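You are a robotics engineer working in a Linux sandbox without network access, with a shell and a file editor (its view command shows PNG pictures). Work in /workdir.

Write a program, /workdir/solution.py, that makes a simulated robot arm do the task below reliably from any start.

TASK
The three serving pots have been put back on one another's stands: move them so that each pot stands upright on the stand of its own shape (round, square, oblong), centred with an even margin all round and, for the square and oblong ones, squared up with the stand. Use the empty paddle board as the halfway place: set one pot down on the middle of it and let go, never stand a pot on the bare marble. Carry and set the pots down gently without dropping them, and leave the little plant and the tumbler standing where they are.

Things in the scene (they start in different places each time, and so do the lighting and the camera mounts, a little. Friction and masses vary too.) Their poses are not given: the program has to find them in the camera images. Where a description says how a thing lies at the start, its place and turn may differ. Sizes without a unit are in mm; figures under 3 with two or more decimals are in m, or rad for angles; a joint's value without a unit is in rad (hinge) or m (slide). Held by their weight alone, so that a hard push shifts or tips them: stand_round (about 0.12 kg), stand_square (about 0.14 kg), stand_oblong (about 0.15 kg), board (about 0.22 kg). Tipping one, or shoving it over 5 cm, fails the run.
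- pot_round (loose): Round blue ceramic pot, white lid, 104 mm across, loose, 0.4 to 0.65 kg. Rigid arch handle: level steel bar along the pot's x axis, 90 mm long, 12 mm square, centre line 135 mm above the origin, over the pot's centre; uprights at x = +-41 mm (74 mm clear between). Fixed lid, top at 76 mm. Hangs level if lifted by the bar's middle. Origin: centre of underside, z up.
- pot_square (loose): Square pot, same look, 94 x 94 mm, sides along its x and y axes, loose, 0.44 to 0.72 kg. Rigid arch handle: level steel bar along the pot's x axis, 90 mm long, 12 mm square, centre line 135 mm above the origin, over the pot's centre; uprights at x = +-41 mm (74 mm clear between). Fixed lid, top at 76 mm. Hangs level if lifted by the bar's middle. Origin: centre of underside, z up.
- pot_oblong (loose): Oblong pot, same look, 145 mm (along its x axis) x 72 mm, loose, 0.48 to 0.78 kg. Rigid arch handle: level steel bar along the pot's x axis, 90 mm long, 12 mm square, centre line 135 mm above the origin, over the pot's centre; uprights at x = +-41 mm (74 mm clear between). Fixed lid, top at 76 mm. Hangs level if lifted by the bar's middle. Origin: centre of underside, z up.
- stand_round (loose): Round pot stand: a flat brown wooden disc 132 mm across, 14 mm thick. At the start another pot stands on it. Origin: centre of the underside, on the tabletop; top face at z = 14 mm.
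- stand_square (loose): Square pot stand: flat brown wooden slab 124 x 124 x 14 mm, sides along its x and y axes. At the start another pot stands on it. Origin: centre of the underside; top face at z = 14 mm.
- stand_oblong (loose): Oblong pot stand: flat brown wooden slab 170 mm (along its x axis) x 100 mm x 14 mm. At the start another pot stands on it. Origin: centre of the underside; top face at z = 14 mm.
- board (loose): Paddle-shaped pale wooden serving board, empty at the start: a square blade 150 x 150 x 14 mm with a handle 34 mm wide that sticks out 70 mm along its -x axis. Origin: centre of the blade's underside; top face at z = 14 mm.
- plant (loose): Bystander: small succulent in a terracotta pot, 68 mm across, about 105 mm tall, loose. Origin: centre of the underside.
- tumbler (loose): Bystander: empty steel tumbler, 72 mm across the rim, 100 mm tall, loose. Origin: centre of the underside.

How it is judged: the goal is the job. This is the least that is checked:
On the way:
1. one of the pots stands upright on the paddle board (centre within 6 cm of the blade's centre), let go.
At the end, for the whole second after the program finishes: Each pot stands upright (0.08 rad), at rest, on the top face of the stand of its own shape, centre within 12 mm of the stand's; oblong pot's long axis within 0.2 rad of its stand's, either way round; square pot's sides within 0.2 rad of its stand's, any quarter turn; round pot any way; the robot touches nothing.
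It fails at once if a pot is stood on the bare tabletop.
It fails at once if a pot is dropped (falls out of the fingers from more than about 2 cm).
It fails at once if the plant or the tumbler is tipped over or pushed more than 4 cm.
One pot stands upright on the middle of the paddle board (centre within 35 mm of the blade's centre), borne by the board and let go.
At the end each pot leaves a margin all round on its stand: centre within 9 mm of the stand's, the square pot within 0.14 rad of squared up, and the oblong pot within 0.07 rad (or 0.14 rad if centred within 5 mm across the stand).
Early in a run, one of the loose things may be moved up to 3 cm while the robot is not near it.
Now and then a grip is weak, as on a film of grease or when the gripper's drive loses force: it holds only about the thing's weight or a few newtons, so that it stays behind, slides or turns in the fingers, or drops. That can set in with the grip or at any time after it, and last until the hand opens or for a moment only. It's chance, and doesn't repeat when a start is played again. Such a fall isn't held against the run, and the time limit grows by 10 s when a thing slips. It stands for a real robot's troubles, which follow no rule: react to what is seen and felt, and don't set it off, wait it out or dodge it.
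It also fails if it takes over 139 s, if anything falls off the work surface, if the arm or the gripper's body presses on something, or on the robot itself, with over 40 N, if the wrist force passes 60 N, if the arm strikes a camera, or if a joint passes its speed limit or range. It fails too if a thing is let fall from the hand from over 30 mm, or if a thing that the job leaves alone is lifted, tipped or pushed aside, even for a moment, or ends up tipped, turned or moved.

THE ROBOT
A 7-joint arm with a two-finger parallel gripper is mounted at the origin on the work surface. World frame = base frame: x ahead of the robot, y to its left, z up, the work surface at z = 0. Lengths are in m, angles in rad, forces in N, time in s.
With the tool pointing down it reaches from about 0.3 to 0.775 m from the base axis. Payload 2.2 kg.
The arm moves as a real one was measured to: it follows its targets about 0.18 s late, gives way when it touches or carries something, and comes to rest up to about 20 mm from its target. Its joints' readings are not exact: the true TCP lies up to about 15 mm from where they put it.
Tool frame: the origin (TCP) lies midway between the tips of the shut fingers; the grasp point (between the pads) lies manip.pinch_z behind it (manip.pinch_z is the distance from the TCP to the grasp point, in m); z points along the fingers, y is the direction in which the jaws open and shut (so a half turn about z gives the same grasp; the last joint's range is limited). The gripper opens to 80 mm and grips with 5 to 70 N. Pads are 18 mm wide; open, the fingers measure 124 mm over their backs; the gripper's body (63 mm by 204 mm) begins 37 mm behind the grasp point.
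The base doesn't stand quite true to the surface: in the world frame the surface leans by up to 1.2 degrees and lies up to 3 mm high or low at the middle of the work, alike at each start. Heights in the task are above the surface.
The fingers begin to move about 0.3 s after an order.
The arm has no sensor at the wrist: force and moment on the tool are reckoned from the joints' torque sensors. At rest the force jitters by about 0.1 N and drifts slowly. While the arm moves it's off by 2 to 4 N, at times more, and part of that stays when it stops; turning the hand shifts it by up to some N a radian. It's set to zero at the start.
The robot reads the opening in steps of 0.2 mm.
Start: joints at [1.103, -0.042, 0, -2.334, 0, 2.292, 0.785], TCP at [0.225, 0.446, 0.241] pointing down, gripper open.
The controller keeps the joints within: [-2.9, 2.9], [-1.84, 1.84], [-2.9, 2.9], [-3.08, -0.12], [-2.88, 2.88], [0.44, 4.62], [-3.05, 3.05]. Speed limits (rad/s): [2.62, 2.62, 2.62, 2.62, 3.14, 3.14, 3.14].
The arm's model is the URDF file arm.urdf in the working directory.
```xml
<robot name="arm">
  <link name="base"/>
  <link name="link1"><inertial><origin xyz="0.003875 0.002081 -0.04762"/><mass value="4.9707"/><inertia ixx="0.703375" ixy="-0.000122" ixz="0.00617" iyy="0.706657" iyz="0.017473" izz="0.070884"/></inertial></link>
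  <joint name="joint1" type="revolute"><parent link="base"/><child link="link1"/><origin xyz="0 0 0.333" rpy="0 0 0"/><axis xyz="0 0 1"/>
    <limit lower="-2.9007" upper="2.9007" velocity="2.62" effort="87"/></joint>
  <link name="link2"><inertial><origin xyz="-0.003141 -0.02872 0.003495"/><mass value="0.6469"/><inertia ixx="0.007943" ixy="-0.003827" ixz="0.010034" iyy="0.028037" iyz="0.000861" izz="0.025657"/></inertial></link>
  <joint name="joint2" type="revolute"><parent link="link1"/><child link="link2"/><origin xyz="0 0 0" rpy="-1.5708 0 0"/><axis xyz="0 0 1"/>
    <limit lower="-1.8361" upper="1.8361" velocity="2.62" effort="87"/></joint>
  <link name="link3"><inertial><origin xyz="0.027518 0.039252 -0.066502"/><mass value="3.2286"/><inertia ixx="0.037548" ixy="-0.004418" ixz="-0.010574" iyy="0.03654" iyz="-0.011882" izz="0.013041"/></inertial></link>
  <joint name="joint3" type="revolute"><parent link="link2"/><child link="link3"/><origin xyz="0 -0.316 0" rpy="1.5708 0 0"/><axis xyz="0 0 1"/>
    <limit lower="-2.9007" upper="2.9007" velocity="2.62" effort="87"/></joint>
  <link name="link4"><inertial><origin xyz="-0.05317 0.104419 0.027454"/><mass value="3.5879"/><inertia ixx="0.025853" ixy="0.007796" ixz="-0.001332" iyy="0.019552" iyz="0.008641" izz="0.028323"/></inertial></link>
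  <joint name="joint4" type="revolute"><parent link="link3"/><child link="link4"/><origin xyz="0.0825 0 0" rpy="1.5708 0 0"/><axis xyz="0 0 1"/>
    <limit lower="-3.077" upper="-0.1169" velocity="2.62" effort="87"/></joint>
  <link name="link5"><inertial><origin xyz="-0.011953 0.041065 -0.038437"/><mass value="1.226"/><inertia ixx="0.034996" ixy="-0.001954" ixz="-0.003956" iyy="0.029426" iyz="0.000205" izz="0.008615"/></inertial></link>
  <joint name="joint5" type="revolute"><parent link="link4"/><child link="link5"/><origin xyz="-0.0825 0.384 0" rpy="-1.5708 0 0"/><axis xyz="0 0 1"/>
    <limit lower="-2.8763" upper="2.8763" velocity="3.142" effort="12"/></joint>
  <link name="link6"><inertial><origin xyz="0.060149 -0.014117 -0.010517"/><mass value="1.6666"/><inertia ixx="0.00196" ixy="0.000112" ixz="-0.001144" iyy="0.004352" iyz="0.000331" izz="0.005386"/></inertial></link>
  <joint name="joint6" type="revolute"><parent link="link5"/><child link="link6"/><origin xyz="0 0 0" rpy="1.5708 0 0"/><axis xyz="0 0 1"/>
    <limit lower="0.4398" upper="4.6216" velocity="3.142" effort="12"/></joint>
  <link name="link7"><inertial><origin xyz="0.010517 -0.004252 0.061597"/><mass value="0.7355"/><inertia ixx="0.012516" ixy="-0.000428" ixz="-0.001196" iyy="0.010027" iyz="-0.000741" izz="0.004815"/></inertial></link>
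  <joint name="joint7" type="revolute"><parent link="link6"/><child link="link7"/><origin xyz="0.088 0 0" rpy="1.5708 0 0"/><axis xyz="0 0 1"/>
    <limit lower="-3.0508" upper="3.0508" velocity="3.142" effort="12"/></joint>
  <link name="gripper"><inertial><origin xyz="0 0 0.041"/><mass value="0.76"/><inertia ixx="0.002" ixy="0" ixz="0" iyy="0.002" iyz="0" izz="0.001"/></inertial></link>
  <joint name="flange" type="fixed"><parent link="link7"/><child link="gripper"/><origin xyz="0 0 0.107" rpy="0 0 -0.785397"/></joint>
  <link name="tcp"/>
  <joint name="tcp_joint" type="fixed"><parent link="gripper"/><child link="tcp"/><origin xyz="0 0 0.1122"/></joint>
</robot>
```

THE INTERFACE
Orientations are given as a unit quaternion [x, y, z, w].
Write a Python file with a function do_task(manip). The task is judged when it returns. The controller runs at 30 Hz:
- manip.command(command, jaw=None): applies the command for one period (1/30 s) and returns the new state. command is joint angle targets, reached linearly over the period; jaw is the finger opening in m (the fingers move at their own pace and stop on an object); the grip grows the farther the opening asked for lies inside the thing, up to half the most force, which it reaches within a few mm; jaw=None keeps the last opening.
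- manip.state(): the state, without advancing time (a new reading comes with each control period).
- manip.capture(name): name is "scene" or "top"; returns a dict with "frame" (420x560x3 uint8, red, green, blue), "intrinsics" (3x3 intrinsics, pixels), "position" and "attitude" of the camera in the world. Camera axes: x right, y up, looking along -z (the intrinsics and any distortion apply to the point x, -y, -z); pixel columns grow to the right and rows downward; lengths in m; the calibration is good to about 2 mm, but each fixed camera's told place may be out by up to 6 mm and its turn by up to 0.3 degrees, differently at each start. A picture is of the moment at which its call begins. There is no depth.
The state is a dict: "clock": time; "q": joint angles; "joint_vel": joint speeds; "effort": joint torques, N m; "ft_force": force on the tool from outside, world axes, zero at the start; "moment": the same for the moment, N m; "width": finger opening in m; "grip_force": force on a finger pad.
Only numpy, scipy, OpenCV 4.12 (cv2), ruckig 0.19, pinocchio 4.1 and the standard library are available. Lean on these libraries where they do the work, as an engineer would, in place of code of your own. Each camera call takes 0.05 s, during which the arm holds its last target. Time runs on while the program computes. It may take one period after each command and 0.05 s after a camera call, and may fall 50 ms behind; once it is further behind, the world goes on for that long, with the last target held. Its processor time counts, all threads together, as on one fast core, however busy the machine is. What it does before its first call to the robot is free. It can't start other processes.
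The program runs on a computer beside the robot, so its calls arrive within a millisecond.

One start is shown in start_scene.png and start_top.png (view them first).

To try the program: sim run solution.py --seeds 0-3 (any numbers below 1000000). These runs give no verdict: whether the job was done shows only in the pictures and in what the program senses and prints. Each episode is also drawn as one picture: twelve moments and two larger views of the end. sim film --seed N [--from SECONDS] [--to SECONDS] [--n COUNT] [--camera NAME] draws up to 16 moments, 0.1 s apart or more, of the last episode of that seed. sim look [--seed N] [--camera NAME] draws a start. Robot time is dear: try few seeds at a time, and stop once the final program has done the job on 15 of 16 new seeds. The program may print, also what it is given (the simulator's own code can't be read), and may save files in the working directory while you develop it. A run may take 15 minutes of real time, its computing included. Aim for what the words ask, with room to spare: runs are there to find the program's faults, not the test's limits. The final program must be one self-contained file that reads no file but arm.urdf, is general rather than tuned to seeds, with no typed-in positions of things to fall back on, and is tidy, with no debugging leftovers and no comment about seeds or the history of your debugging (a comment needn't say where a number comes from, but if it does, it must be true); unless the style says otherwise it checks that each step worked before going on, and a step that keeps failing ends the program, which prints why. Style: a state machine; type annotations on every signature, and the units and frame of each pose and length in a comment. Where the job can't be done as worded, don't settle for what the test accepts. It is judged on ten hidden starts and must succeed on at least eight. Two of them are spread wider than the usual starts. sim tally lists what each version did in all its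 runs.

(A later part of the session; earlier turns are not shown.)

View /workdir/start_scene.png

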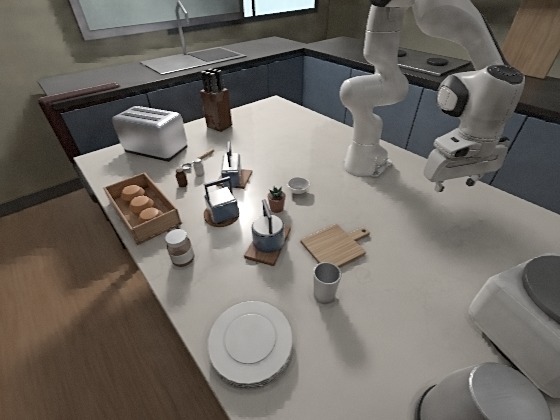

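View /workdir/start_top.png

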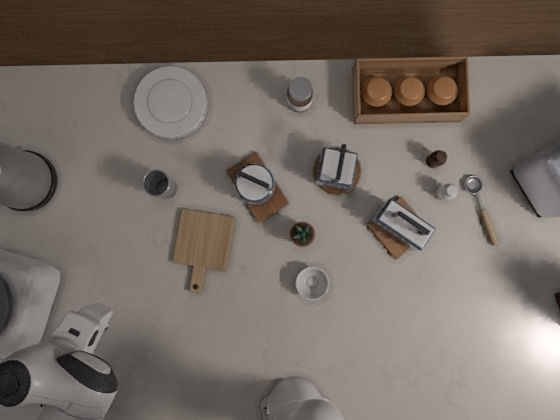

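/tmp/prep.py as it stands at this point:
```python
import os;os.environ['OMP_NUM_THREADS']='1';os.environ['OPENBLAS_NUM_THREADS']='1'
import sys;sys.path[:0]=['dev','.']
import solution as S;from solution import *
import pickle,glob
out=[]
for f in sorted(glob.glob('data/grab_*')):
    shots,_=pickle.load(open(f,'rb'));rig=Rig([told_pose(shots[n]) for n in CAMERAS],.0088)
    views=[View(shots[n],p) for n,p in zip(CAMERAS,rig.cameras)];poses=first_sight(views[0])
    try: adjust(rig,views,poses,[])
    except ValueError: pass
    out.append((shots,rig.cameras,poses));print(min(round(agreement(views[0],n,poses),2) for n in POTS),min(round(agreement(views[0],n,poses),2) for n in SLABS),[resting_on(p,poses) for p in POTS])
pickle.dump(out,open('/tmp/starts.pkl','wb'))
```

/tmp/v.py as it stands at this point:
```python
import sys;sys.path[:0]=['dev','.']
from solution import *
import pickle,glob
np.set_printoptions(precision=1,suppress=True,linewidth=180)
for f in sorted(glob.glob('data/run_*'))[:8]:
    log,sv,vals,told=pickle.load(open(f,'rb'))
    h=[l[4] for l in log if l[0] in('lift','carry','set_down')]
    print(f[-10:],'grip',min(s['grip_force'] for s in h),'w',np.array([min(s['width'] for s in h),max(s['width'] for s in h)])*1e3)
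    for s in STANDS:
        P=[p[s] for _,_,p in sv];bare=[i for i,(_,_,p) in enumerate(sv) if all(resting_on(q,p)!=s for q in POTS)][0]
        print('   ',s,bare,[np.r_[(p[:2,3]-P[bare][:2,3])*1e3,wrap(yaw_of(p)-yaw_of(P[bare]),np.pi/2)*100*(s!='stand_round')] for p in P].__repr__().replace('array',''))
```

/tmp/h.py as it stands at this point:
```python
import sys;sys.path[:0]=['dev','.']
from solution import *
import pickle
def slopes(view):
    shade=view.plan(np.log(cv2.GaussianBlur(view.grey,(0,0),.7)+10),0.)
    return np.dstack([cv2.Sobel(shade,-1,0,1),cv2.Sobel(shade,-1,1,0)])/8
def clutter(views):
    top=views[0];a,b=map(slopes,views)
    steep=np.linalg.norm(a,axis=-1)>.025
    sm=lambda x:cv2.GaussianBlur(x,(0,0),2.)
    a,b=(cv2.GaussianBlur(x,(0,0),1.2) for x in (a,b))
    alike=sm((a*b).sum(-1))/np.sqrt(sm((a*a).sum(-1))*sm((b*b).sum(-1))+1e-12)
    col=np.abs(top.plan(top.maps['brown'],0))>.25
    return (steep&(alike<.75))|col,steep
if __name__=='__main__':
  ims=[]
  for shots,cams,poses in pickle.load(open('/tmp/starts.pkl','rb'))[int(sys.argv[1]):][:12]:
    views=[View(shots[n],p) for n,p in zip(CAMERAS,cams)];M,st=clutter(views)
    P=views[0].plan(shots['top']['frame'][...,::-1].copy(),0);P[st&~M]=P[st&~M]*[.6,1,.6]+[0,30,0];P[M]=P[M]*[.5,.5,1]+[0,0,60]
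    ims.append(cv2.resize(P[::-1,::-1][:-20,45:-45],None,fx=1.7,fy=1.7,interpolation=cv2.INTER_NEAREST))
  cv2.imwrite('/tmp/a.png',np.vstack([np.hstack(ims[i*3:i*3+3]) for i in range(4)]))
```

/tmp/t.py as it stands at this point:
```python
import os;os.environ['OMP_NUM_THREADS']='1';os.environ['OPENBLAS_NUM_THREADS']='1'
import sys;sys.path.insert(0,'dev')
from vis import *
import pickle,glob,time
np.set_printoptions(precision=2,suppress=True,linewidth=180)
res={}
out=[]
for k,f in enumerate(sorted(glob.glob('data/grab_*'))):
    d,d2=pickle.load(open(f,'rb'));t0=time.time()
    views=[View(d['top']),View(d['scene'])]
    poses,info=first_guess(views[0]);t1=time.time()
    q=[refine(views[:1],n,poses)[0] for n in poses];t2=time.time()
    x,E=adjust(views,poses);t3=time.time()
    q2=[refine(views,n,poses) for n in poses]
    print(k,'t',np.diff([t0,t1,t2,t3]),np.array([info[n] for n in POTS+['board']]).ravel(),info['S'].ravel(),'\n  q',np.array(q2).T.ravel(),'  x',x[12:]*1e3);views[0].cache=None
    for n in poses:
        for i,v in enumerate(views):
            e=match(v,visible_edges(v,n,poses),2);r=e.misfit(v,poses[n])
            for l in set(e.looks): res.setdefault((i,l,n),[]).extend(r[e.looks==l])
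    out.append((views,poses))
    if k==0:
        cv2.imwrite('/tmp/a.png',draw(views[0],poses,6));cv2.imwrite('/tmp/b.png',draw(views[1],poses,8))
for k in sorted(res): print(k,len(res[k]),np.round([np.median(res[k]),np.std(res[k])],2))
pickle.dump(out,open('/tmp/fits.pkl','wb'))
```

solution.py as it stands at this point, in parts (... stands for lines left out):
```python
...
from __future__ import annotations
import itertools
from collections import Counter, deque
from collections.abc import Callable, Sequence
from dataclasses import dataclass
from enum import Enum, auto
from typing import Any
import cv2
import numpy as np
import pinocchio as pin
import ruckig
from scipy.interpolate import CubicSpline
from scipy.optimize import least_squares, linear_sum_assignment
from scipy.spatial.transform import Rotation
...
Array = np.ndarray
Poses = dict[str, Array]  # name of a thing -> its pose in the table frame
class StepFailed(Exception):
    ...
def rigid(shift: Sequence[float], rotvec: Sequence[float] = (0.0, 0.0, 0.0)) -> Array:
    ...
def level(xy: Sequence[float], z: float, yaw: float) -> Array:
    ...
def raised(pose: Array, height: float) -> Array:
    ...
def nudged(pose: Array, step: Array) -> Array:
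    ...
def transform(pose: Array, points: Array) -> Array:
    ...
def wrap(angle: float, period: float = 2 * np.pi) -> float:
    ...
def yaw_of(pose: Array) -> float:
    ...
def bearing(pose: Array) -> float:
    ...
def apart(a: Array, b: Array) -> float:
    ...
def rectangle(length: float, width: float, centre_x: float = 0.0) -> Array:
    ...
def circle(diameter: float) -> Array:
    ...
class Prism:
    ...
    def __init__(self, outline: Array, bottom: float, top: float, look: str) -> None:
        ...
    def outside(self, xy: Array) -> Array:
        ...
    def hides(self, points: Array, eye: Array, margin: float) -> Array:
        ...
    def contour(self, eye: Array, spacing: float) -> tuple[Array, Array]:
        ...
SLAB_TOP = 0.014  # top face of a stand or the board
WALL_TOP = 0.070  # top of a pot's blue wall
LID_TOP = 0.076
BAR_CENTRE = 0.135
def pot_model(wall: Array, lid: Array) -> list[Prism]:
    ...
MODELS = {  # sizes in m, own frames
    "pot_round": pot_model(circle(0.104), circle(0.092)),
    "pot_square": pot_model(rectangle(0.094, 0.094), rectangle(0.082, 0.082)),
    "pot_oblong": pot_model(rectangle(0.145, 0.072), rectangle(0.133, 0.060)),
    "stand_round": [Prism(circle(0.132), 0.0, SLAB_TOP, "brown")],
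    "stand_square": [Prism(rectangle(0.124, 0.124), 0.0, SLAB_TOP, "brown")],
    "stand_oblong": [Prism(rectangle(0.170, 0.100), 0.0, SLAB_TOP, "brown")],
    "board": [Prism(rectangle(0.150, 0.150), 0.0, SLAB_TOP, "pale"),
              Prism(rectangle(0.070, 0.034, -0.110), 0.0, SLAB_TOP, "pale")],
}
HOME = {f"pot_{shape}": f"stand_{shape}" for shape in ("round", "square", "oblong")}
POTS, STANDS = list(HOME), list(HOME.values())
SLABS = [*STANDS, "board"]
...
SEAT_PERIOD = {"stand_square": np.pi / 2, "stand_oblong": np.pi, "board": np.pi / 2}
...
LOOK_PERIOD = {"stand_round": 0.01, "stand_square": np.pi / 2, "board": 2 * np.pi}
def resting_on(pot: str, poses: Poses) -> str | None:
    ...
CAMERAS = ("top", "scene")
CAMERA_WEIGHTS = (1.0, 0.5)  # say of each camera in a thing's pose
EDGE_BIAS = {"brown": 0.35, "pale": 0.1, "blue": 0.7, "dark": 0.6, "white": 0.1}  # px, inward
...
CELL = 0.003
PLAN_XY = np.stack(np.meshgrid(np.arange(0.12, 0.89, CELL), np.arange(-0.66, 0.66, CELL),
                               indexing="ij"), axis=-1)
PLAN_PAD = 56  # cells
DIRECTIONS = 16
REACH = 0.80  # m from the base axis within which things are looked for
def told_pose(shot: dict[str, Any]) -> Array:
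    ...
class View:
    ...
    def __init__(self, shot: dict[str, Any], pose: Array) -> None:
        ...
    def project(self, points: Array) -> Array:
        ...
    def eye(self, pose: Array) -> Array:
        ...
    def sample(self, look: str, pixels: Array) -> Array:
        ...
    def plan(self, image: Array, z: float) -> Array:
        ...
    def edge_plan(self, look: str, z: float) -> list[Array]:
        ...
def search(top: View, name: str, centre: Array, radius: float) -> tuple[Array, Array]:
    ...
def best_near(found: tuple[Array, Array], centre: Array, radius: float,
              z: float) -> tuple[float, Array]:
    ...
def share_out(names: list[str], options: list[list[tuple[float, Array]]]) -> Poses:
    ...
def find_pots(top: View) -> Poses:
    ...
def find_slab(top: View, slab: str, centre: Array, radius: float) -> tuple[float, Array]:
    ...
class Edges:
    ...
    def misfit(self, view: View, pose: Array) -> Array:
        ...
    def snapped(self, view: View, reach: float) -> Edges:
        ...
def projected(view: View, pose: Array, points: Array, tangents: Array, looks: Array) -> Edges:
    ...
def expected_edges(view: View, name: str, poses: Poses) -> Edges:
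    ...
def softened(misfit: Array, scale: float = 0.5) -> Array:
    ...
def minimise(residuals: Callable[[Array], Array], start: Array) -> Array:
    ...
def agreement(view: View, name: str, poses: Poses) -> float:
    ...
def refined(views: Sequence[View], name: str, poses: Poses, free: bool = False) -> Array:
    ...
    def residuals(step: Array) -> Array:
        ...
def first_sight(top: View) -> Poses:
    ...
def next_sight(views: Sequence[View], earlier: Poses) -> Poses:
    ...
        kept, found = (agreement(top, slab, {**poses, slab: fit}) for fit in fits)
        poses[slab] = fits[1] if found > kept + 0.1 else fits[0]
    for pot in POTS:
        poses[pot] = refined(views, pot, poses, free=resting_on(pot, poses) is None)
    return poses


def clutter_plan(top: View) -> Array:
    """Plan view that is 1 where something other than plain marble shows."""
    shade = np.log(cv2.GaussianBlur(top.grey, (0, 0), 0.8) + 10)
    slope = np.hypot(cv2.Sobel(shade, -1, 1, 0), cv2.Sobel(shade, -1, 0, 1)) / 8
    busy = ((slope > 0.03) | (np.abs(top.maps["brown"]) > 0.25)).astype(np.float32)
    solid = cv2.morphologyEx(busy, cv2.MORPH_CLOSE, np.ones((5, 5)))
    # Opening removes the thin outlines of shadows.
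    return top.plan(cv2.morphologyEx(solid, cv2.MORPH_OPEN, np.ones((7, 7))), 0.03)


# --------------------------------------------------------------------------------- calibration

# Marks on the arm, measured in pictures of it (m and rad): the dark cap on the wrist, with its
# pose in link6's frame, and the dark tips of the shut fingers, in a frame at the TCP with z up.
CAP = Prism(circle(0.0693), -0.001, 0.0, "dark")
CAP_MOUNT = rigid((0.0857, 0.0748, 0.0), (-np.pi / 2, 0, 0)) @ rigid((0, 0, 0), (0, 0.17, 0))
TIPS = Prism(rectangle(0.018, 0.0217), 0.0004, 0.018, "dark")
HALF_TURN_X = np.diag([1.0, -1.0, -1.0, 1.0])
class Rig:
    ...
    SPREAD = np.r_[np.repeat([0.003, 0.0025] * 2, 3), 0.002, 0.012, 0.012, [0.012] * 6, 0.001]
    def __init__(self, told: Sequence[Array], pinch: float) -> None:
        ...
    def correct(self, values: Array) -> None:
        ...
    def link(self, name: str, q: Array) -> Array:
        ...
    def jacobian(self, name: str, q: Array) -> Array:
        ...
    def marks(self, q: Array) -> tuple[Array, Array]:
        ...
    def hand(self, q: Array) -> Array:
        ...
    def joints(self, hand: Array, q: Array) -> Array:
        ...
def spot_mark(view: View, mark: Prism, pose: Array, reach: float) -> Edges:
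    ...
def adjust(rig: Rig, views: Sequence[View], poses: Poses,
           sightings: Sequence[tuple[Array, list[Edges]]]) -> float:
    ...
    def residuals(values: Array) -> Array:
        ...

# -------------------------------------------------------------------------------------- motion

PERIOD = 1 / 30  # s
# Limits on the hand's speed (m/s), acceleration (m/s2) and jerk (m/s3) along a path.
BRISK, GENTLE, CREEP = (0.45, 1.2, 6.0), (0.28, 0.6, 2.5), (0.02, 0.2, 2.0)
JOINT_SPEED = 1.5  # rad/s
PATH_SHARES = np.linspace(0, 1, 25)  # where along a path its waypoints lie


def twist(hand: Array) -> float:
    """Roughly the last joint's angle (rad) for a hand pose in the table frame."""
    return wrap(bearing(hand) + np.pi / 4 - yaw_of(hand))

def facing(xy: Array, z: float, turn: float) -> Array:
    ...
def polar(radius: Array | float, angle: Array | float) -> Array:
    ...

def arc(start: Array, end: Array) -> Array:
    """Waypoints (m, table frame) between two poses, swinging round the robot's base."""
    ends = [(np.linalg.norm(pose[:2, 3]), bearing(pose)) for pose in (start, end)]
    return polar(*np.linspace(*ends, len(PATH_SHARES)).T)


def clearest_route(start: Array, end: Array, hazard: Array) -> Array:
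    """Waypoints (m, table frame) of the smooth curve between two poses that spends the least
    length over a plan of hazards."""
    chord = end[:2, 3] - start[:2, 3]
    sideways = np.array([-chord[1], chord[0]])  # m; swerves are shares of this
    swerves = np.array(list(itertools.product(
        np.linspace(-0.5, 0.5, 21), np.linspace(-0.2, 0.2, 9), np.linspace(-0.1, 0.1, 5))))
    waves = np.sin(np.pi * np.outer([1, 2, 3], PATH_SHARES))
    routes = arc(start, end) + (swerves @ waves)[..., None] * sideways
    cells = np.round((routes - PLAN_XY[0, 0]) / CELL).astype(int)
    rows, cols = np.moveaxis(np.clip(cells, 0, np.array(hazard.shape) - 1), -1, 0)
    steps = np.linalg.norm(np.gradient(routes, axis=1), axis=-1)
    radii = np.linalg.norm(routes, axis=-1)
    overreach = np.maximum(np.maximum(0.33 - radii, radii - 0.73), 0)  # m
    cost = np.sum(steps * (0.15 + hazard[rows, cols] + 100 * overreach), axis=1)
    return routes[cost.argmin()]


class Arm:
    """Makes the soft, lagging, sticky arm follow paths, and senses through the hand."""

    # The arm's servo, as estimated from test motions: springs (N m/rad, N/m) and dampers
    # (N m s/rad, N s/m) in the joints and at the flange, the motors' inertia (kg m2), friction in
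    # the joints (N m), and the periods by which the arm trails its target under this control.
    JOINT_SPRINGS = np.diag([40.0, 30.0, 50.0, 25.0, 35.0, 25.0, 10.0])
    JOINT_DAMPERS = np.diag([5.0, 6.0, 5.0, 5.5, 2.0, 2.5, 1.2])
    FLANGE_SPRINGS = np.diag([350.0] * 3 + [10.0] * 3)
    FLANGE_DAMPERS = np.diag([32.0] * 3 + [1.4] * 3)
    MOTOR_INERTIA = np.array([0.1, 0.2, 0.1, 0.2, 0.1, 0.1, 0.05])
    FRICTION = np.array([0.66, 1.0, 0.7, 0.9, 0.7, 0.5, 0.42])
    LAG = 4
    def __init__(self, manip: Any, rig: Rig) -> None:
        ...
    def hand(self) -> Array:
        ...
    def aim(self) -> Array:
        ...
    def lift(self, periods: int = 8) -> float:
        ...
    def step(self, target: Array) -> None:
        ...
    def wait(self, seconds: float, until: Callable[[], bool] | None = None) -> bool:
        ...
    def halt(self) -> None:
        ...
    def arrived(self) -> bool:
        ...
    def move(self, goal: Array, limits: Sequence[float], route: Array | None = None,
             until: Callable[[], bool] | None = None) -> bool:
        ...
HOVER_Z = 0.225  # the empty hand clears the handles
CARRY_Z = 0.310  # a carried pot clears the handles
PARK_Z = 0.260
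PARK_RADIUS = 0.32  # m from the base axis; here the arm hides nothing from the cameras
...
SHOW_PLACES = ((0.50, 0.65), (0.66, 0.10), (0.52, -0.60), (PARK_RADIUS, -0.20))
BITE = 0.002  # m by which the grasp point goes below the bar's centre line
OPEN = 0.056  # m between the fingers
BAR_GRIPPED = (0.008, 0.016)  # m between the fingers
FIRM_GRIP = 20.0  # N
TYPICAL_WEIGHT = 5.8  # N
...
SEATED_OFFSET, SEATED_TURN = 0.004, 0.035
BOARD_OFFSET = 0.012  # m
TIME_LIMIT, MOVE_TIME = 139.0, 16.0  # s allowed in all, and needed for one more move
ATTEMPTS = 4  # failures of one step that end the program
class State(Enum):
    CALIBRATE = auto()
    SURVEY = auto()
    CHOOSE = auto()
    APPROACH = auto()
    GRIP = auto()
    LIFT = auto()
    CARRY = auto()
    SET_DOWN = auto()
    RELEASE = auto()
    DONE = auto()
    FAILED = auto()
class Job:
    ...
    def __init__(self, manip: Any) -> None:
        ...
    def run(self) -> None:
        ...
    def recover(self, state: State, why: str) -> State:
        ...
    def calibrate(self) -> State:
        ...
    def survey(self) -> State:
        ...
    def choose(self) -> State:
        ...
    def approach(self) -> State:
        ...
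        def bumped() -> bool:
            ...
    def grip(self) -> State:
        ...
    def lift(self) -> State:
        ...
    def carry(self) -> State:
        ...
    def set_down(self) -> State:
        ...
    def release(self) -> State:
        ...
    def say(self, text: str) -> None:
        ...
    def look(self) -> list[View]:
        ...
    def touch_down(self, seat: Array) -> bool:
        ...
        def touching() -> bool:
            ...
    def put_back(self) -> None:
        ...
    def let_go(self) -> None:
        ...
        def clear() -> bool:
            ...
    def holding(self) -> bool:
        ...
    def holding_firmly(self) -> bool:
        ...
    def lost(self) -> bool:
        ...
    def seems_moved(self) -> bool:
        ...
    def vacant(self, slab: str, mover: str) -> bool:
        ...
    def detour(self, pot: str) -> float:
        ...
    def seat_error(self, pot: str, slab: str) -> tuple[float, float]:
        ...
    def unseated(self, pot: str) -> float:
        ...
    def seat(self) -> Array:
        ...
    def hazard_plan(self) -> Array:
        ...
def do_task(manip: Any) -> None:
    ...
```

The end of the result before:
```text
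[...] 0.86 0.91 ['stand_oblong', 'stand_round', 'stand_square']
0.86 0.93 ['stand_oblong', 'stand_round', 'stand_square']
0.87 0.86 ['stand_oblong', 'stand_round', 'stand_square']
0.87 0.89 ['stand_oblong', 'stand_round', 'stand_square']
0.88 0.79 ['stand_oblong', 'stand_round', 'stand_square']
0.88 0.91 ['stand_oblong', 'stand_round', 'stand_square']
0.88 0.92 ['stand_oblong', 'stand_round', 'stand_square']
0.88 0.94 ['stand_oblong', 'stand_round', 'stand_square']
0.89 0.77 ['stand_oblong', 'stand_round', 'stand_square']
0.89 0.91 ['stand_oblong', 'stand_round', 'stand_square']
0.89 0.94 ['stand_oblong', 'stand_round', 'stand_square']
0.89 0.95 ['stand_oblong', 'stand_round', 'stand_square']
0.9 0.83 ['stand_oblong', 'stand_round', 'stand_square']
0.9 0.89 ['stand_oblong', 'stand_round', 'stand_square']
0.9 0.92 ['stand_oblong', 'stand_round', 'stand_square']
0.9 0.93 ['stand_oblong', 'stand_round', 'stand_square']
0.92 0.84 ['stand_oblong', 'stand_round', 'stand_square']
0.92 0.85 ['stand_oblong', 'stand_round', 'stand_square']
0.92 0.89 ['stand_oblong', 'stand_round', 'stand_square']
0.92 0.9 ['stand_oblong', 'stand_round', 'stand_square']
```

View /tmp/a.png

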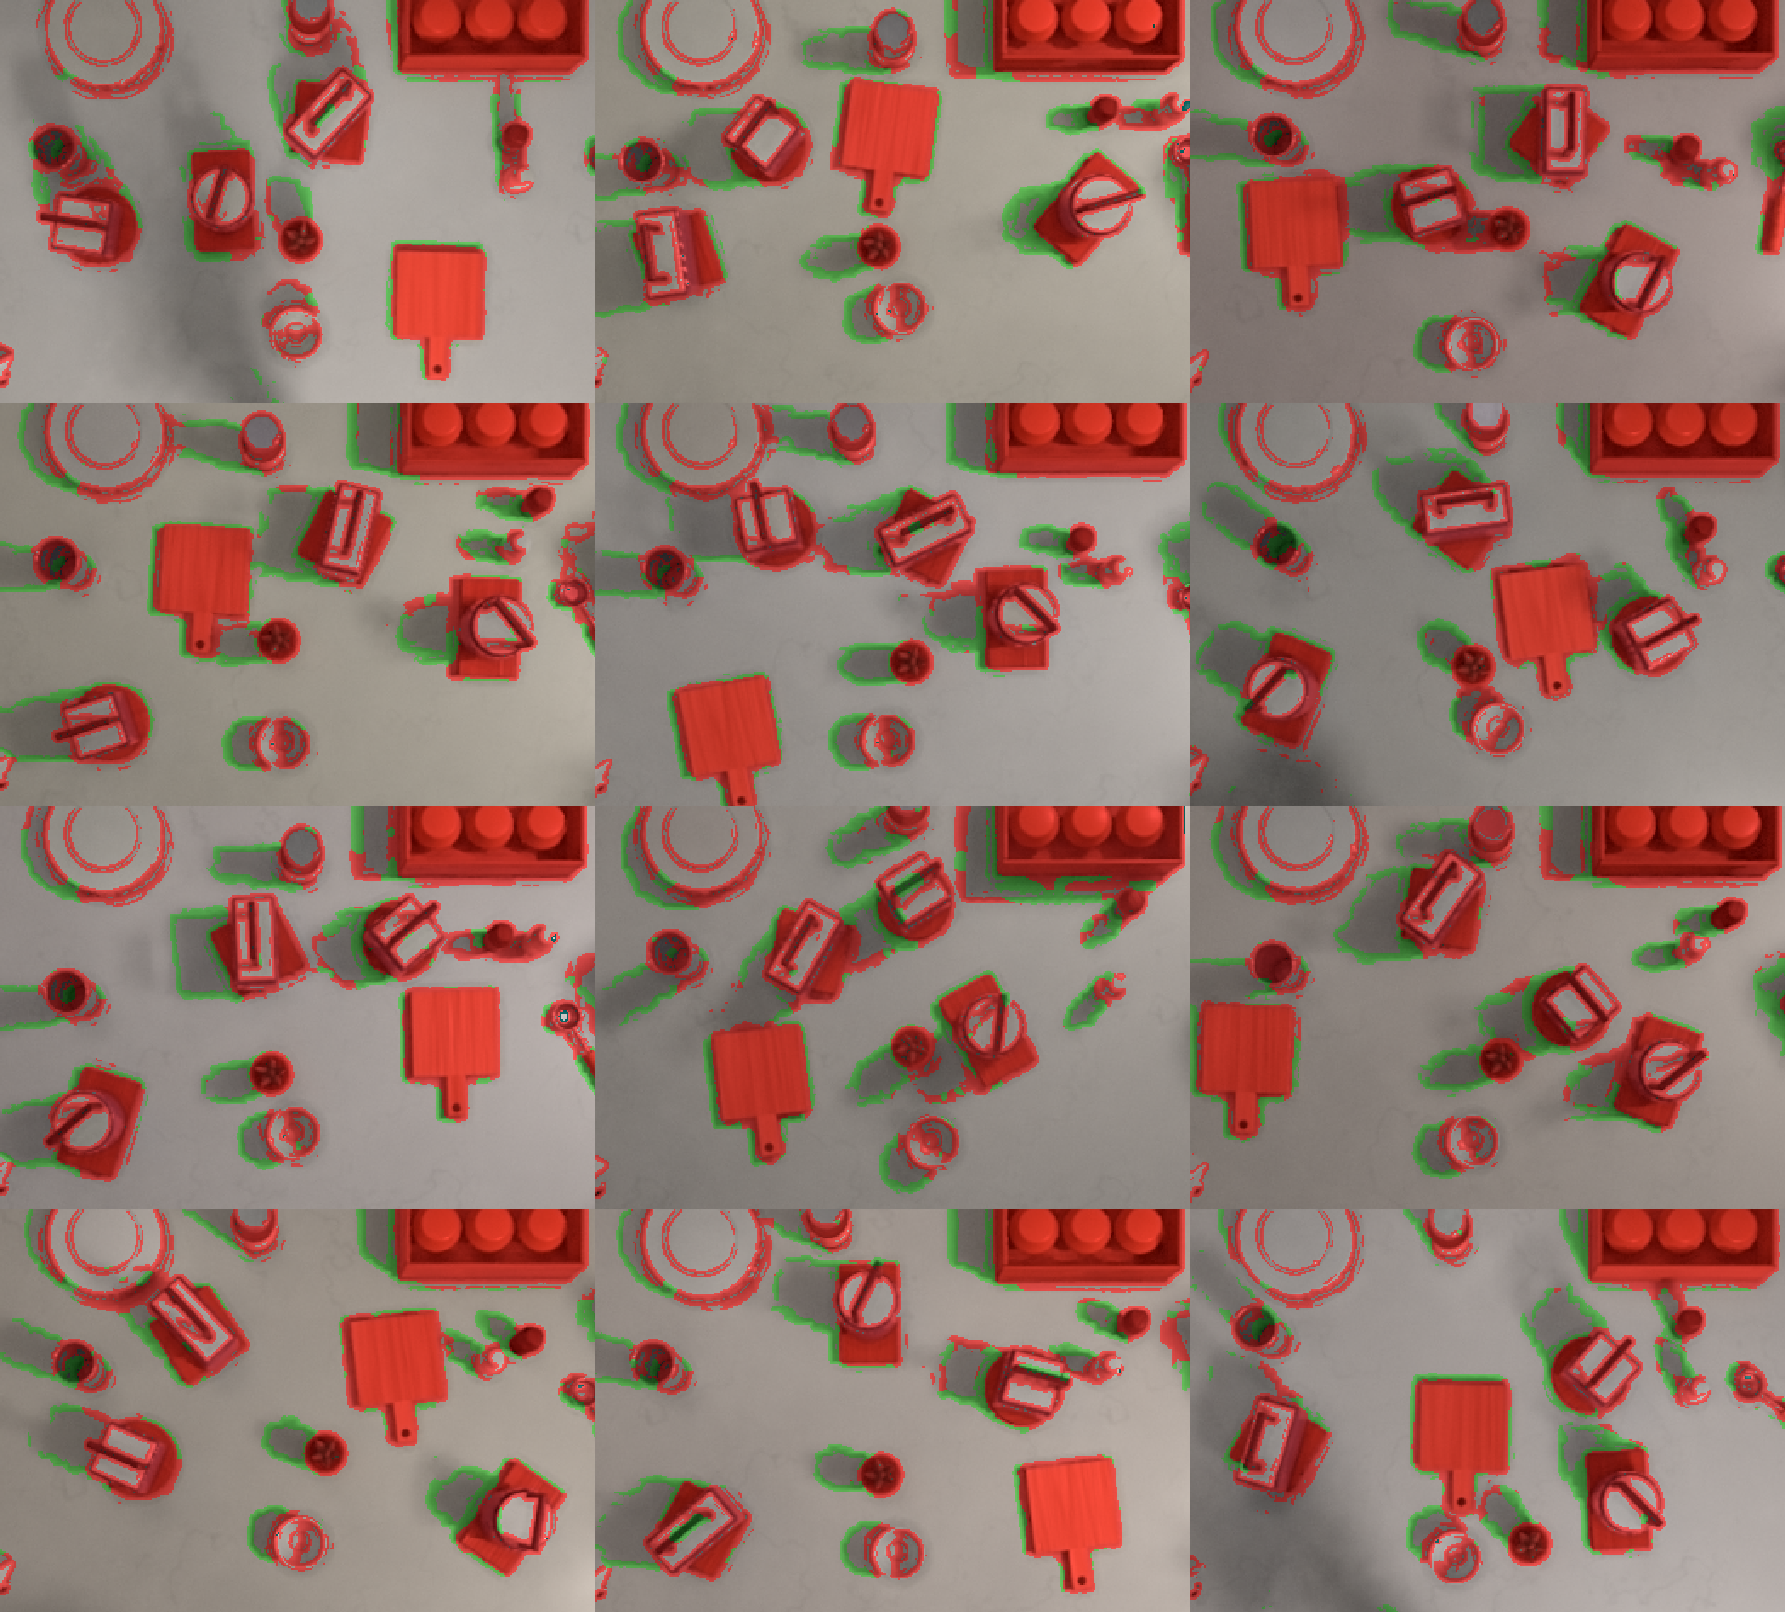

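```bash
cd /workdir; python3 - <<'E'
s=open('solution.py').read()
a=s.index("def clutter_plan(");b=s.index("# --------------------------------------------------------------------------------- calibration")
s=s[:a]+'''def clutter_plan(views: Sequence[View]) -> Array:
    """Plan view of the marble that is true wherever something may be standing on it. An edge that
    both cameras put in the same place lies flat, like a shadow, and does not count."""

    def slopes(view: View) -> Array:
        shade = view.plan(np.log(cv2.GaussianBlur(view.grey, (0, 0), 0.7) + 10), 0.0)
        return np.dstack([cv2.Sobel(shade, -1, 0, 1), cv2.Sobel(shade, -1, 1, 0)]) / 8

    def pooled_product(a: Array, b: Array) -> Array:
        return cv2.GaussianBlur(np.sum(a * b, axis=-1), (0, 0), 2.0)

    above, aside = map(slopes, views)
    steep = np.linalg.norm(above, axis=-1) > 0.025
    above, aside = (cv2.GaussianBlur(field, (0, 0), 1.2) for field in (above, aside))
    flat = pooled_product(above, aside) > 0.75 * np.sqrt(pooled_product(above, above)
                                                         * pooled_product(aside, aside))
    coloured = np.abs(views[0].plan(views[0].maps["brown"], 0.0)) > 0.25
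    return (steep & ~flat) | coloured


def covered_plan(name: str, pose: Array, top: View | None = None) -> Array:
    """Plan view of the marble that is 1 under a thing at a pose (table frame) or, given the top
    view, wherever the thing hides the marble from it."""
    plan = np.zeros(PLAN_XY.shape[:2], np.uint8)
    for part in MODELS[name]:
        corners = transform(pose, np.array([[*xy, z] for xy in part.outline
                                            for z in (part.bottom, part.top)]))
        if top is not None:
            rays = corners - top.pose[:3, 3]
            corners = corners - rays * corners[:, 2:] / rays[:, 2:]
        cells = np.round((corners[:, :2] - PLAN_XY[0, 0]) / CELL).astype(np.int32)
        cv2.fillConvexPoly(plan, cv2.convexHull(cells[:, ::-1]), 1)
    return plan


def clearance_plan(views: Sequence[View], poses: Poses, mover: str) -> Array:
    """Plan view of the distance (m) to the nearest thing, taller than a slab, that the mover
    could run into."""
    known = np.max([covered_plan(name, pose, views[0]) for name, pose in poses.items()], axis=0)
    blocked = clutter_plan(views) & (cv2.dilate(known, np.ones((7, 7))) == 0)
    _, blobs, sizes, _ = cv2.connectedComponentsWithStats(blocked.astype(np.uint8))
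    blocked &= sizes[blobs, cv2.CC_STAT_AREA] > 8  # cells; smaller specks are noise
    for pot in POTS:
        if pot != mover:
            blocked |= covered_plan(pot, poses[pot]) > 0
    return CELL * cv2.distanceTransform((~blocked).astype(np.uint8), cv2.DIST_L2, 5)


'''+s[b:]
a=s.index("def clearest_route(");b=s.index("class Arm:")
s=s[:a]+'''def clearest_route(start: Array, end: Array, rim: Array, clearance: Array,
                   margin: float) -> tuple[Array, bool]:
    """Waypoints (m, table frame) of the smooth curve between two hand poses that keeps a pot's
    rim (m, hand frame) best away from things, and whether it keeps margin (m) all the way."""
    chord = end[:2, 3] - start[:2, 3]
    sideways = np.array([-chord[1], chord[0]])  # m; swerves are shares of this
    swerves = np.array(list(itertools.product(
        np.linspace(-0.5, 0.5, 21), np.linspace(-0.18, 0.18, 7), np.linspace(-0.1, 0.1, 5))))
    waves = np.sin(np.pi * np.outer([1, 2, 3], PATH_SHARES))
    routes = arc(start, end) + (swerves @ waves)[..., None] * sideways
    radii = np.linalg.norm(routes, axis=-1)
    nearest, farthest = min(0.33, *radii[0, [0, -1]]), max(0.74, *radii[0, [0, -1]])  # m
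    routes = routes[(radii.min(axis=1) > nearest - 0.005) & (radii.max(axis=1) < farthest + 0.005)]
    # Places as complex numbers x + iy, so that a product turns the rim as the hand turns.
    centres = routes @ [1, 1j]
    turns = np.pi / 4 - np.linspace(twist(start), twist(end), len(PATH_SHARES))
    swept = (centres[..., None] - complex(*PLAN_XY[0, 0])
             + np.exp(1j * (np.angle(centres) + turns))[..., None] * (rim @ [1, 1j])) / CELL
    rows, cols = (np.clip(np.round(part).astype(int), 0, size - 1)
                  for part, size in zip((swept.real, swept.imag), clearance.shape))
    room = clearance[rows, cols].min(axis=-1)
    clear = room.min(axis=1) > margin
    crowding = np.exp(-room / 0.015)
    cost = np.sum(np.abs(np.gradient(centres, axis=1)) * (0.2 + crowding), axis=1) + 10 * ~clear
    return routes[cost.argmin()], bool(clear.any())


'''+s[b:]
s=s.replace("np.linspace(0, 1, 25)","np.linspace(0, 1, 41)")
open('solution.py','w').write(s)
E
cat > /tmp/r.py <<'E'
import os;os.environ['OMP_NUM_THREADS']='1';os.environ['OPENBLAS_NUM_THREADS']='1'
import sys;sys.path[:0]=['dev','.']
from solution import *
import pickle,glob,time
ims=[];res=[]
for f in sorted(glob.glob('data/run_*'))[:8]:
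    log,sv,vals,told=pickle.load(open(f,'rb'));rig=Rig(told,.0088);rig.correct(vals)
    segs=[];prev=''
    for l in log:
        if l[0]=='carry' and prev!='carry': segs.append([rig.hand(l[4]['q'])])
        if l[0]!='carry' and prev=='carry': segs[-1].append(rig.hand(l[4]['q']))
        prev=l[0]
    for (t,shots,poses),(a,b) in zip(sv,segs):
        views=[View(shots[n],p) for n,p in zip(CAMERAS,rig.cameras)];pot=min(POTS,key=lambda p:apart(poses[p],a));t0=time.time()
        C=clearance_plan(views,poses,pot);rim=MODELS[pot][0].contour(np.array([0,0,1.]),.012)[0][:,:2]
        R=[clearest_route(a,b,rim,C,m) for m in(.012,.018,.045)];res.append([r[1] for r in R]);route,ok=R[1];dt=(time.time()-t0)
        P=views[0].plan(shots['top']['frame'][...,::-1].copy(),0);P[C==0]=(0,0,255)
        for xy,tw in list(zip(route,np.linspace(twist(a),twist(b),41)))[::4]:
            o=transform(facing(xy,0,tw),np.pad(MODELS[pot][0].outline,((0,0),(0,1))))[:,:2]
            cv2.polylines(P,[np.round((o-PLAN_XY[0,0])/CELL)[:,::-1].astype(np.int32)],True,(0,255,0) if ok else (0,255,255))
        ims.append(P[::-1,::-1][:,30:-30])
print(np.mean(res,0),dt)
cv2.imwrite('/tmp/a.png',np.vstack([np.hstack(ims[i*4:i*4+4]) for i in range(8)]))
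# disturbance
G=[pickle.load(open(f,'rb'))[0] for f in glob.glob('data/grab_*')];rows=[]
for f in sorted(glob.glob('data/run_*')):
    log,sv,vals,told=pickle.load(open(f,'rb'))
    g=min(G,key=lambda g:np.abs(g['top']['position']-told[0][:3,3]).sum())
    rows.append(np.hstack([np.clip(cv2.absdiff(a['top']['frame'],b['top']['frame'])*3.,0,255).astype(np.uint8)[60:320,100:480] for a,b in((g,sv[0][1]),(sv[0][1],sv[-1][1]))]))
cv2.imwrite('/tmp/b.png',np.vstack([np.hstack(rows[i*2:i*2+2]) for i in range(6)]))
E
python3 /tmp/r.py
```

View /tmp/a.png

View /tmp/b.png

```text
[0.59375 0.46875 0.09375] 0.06817412376403809
```

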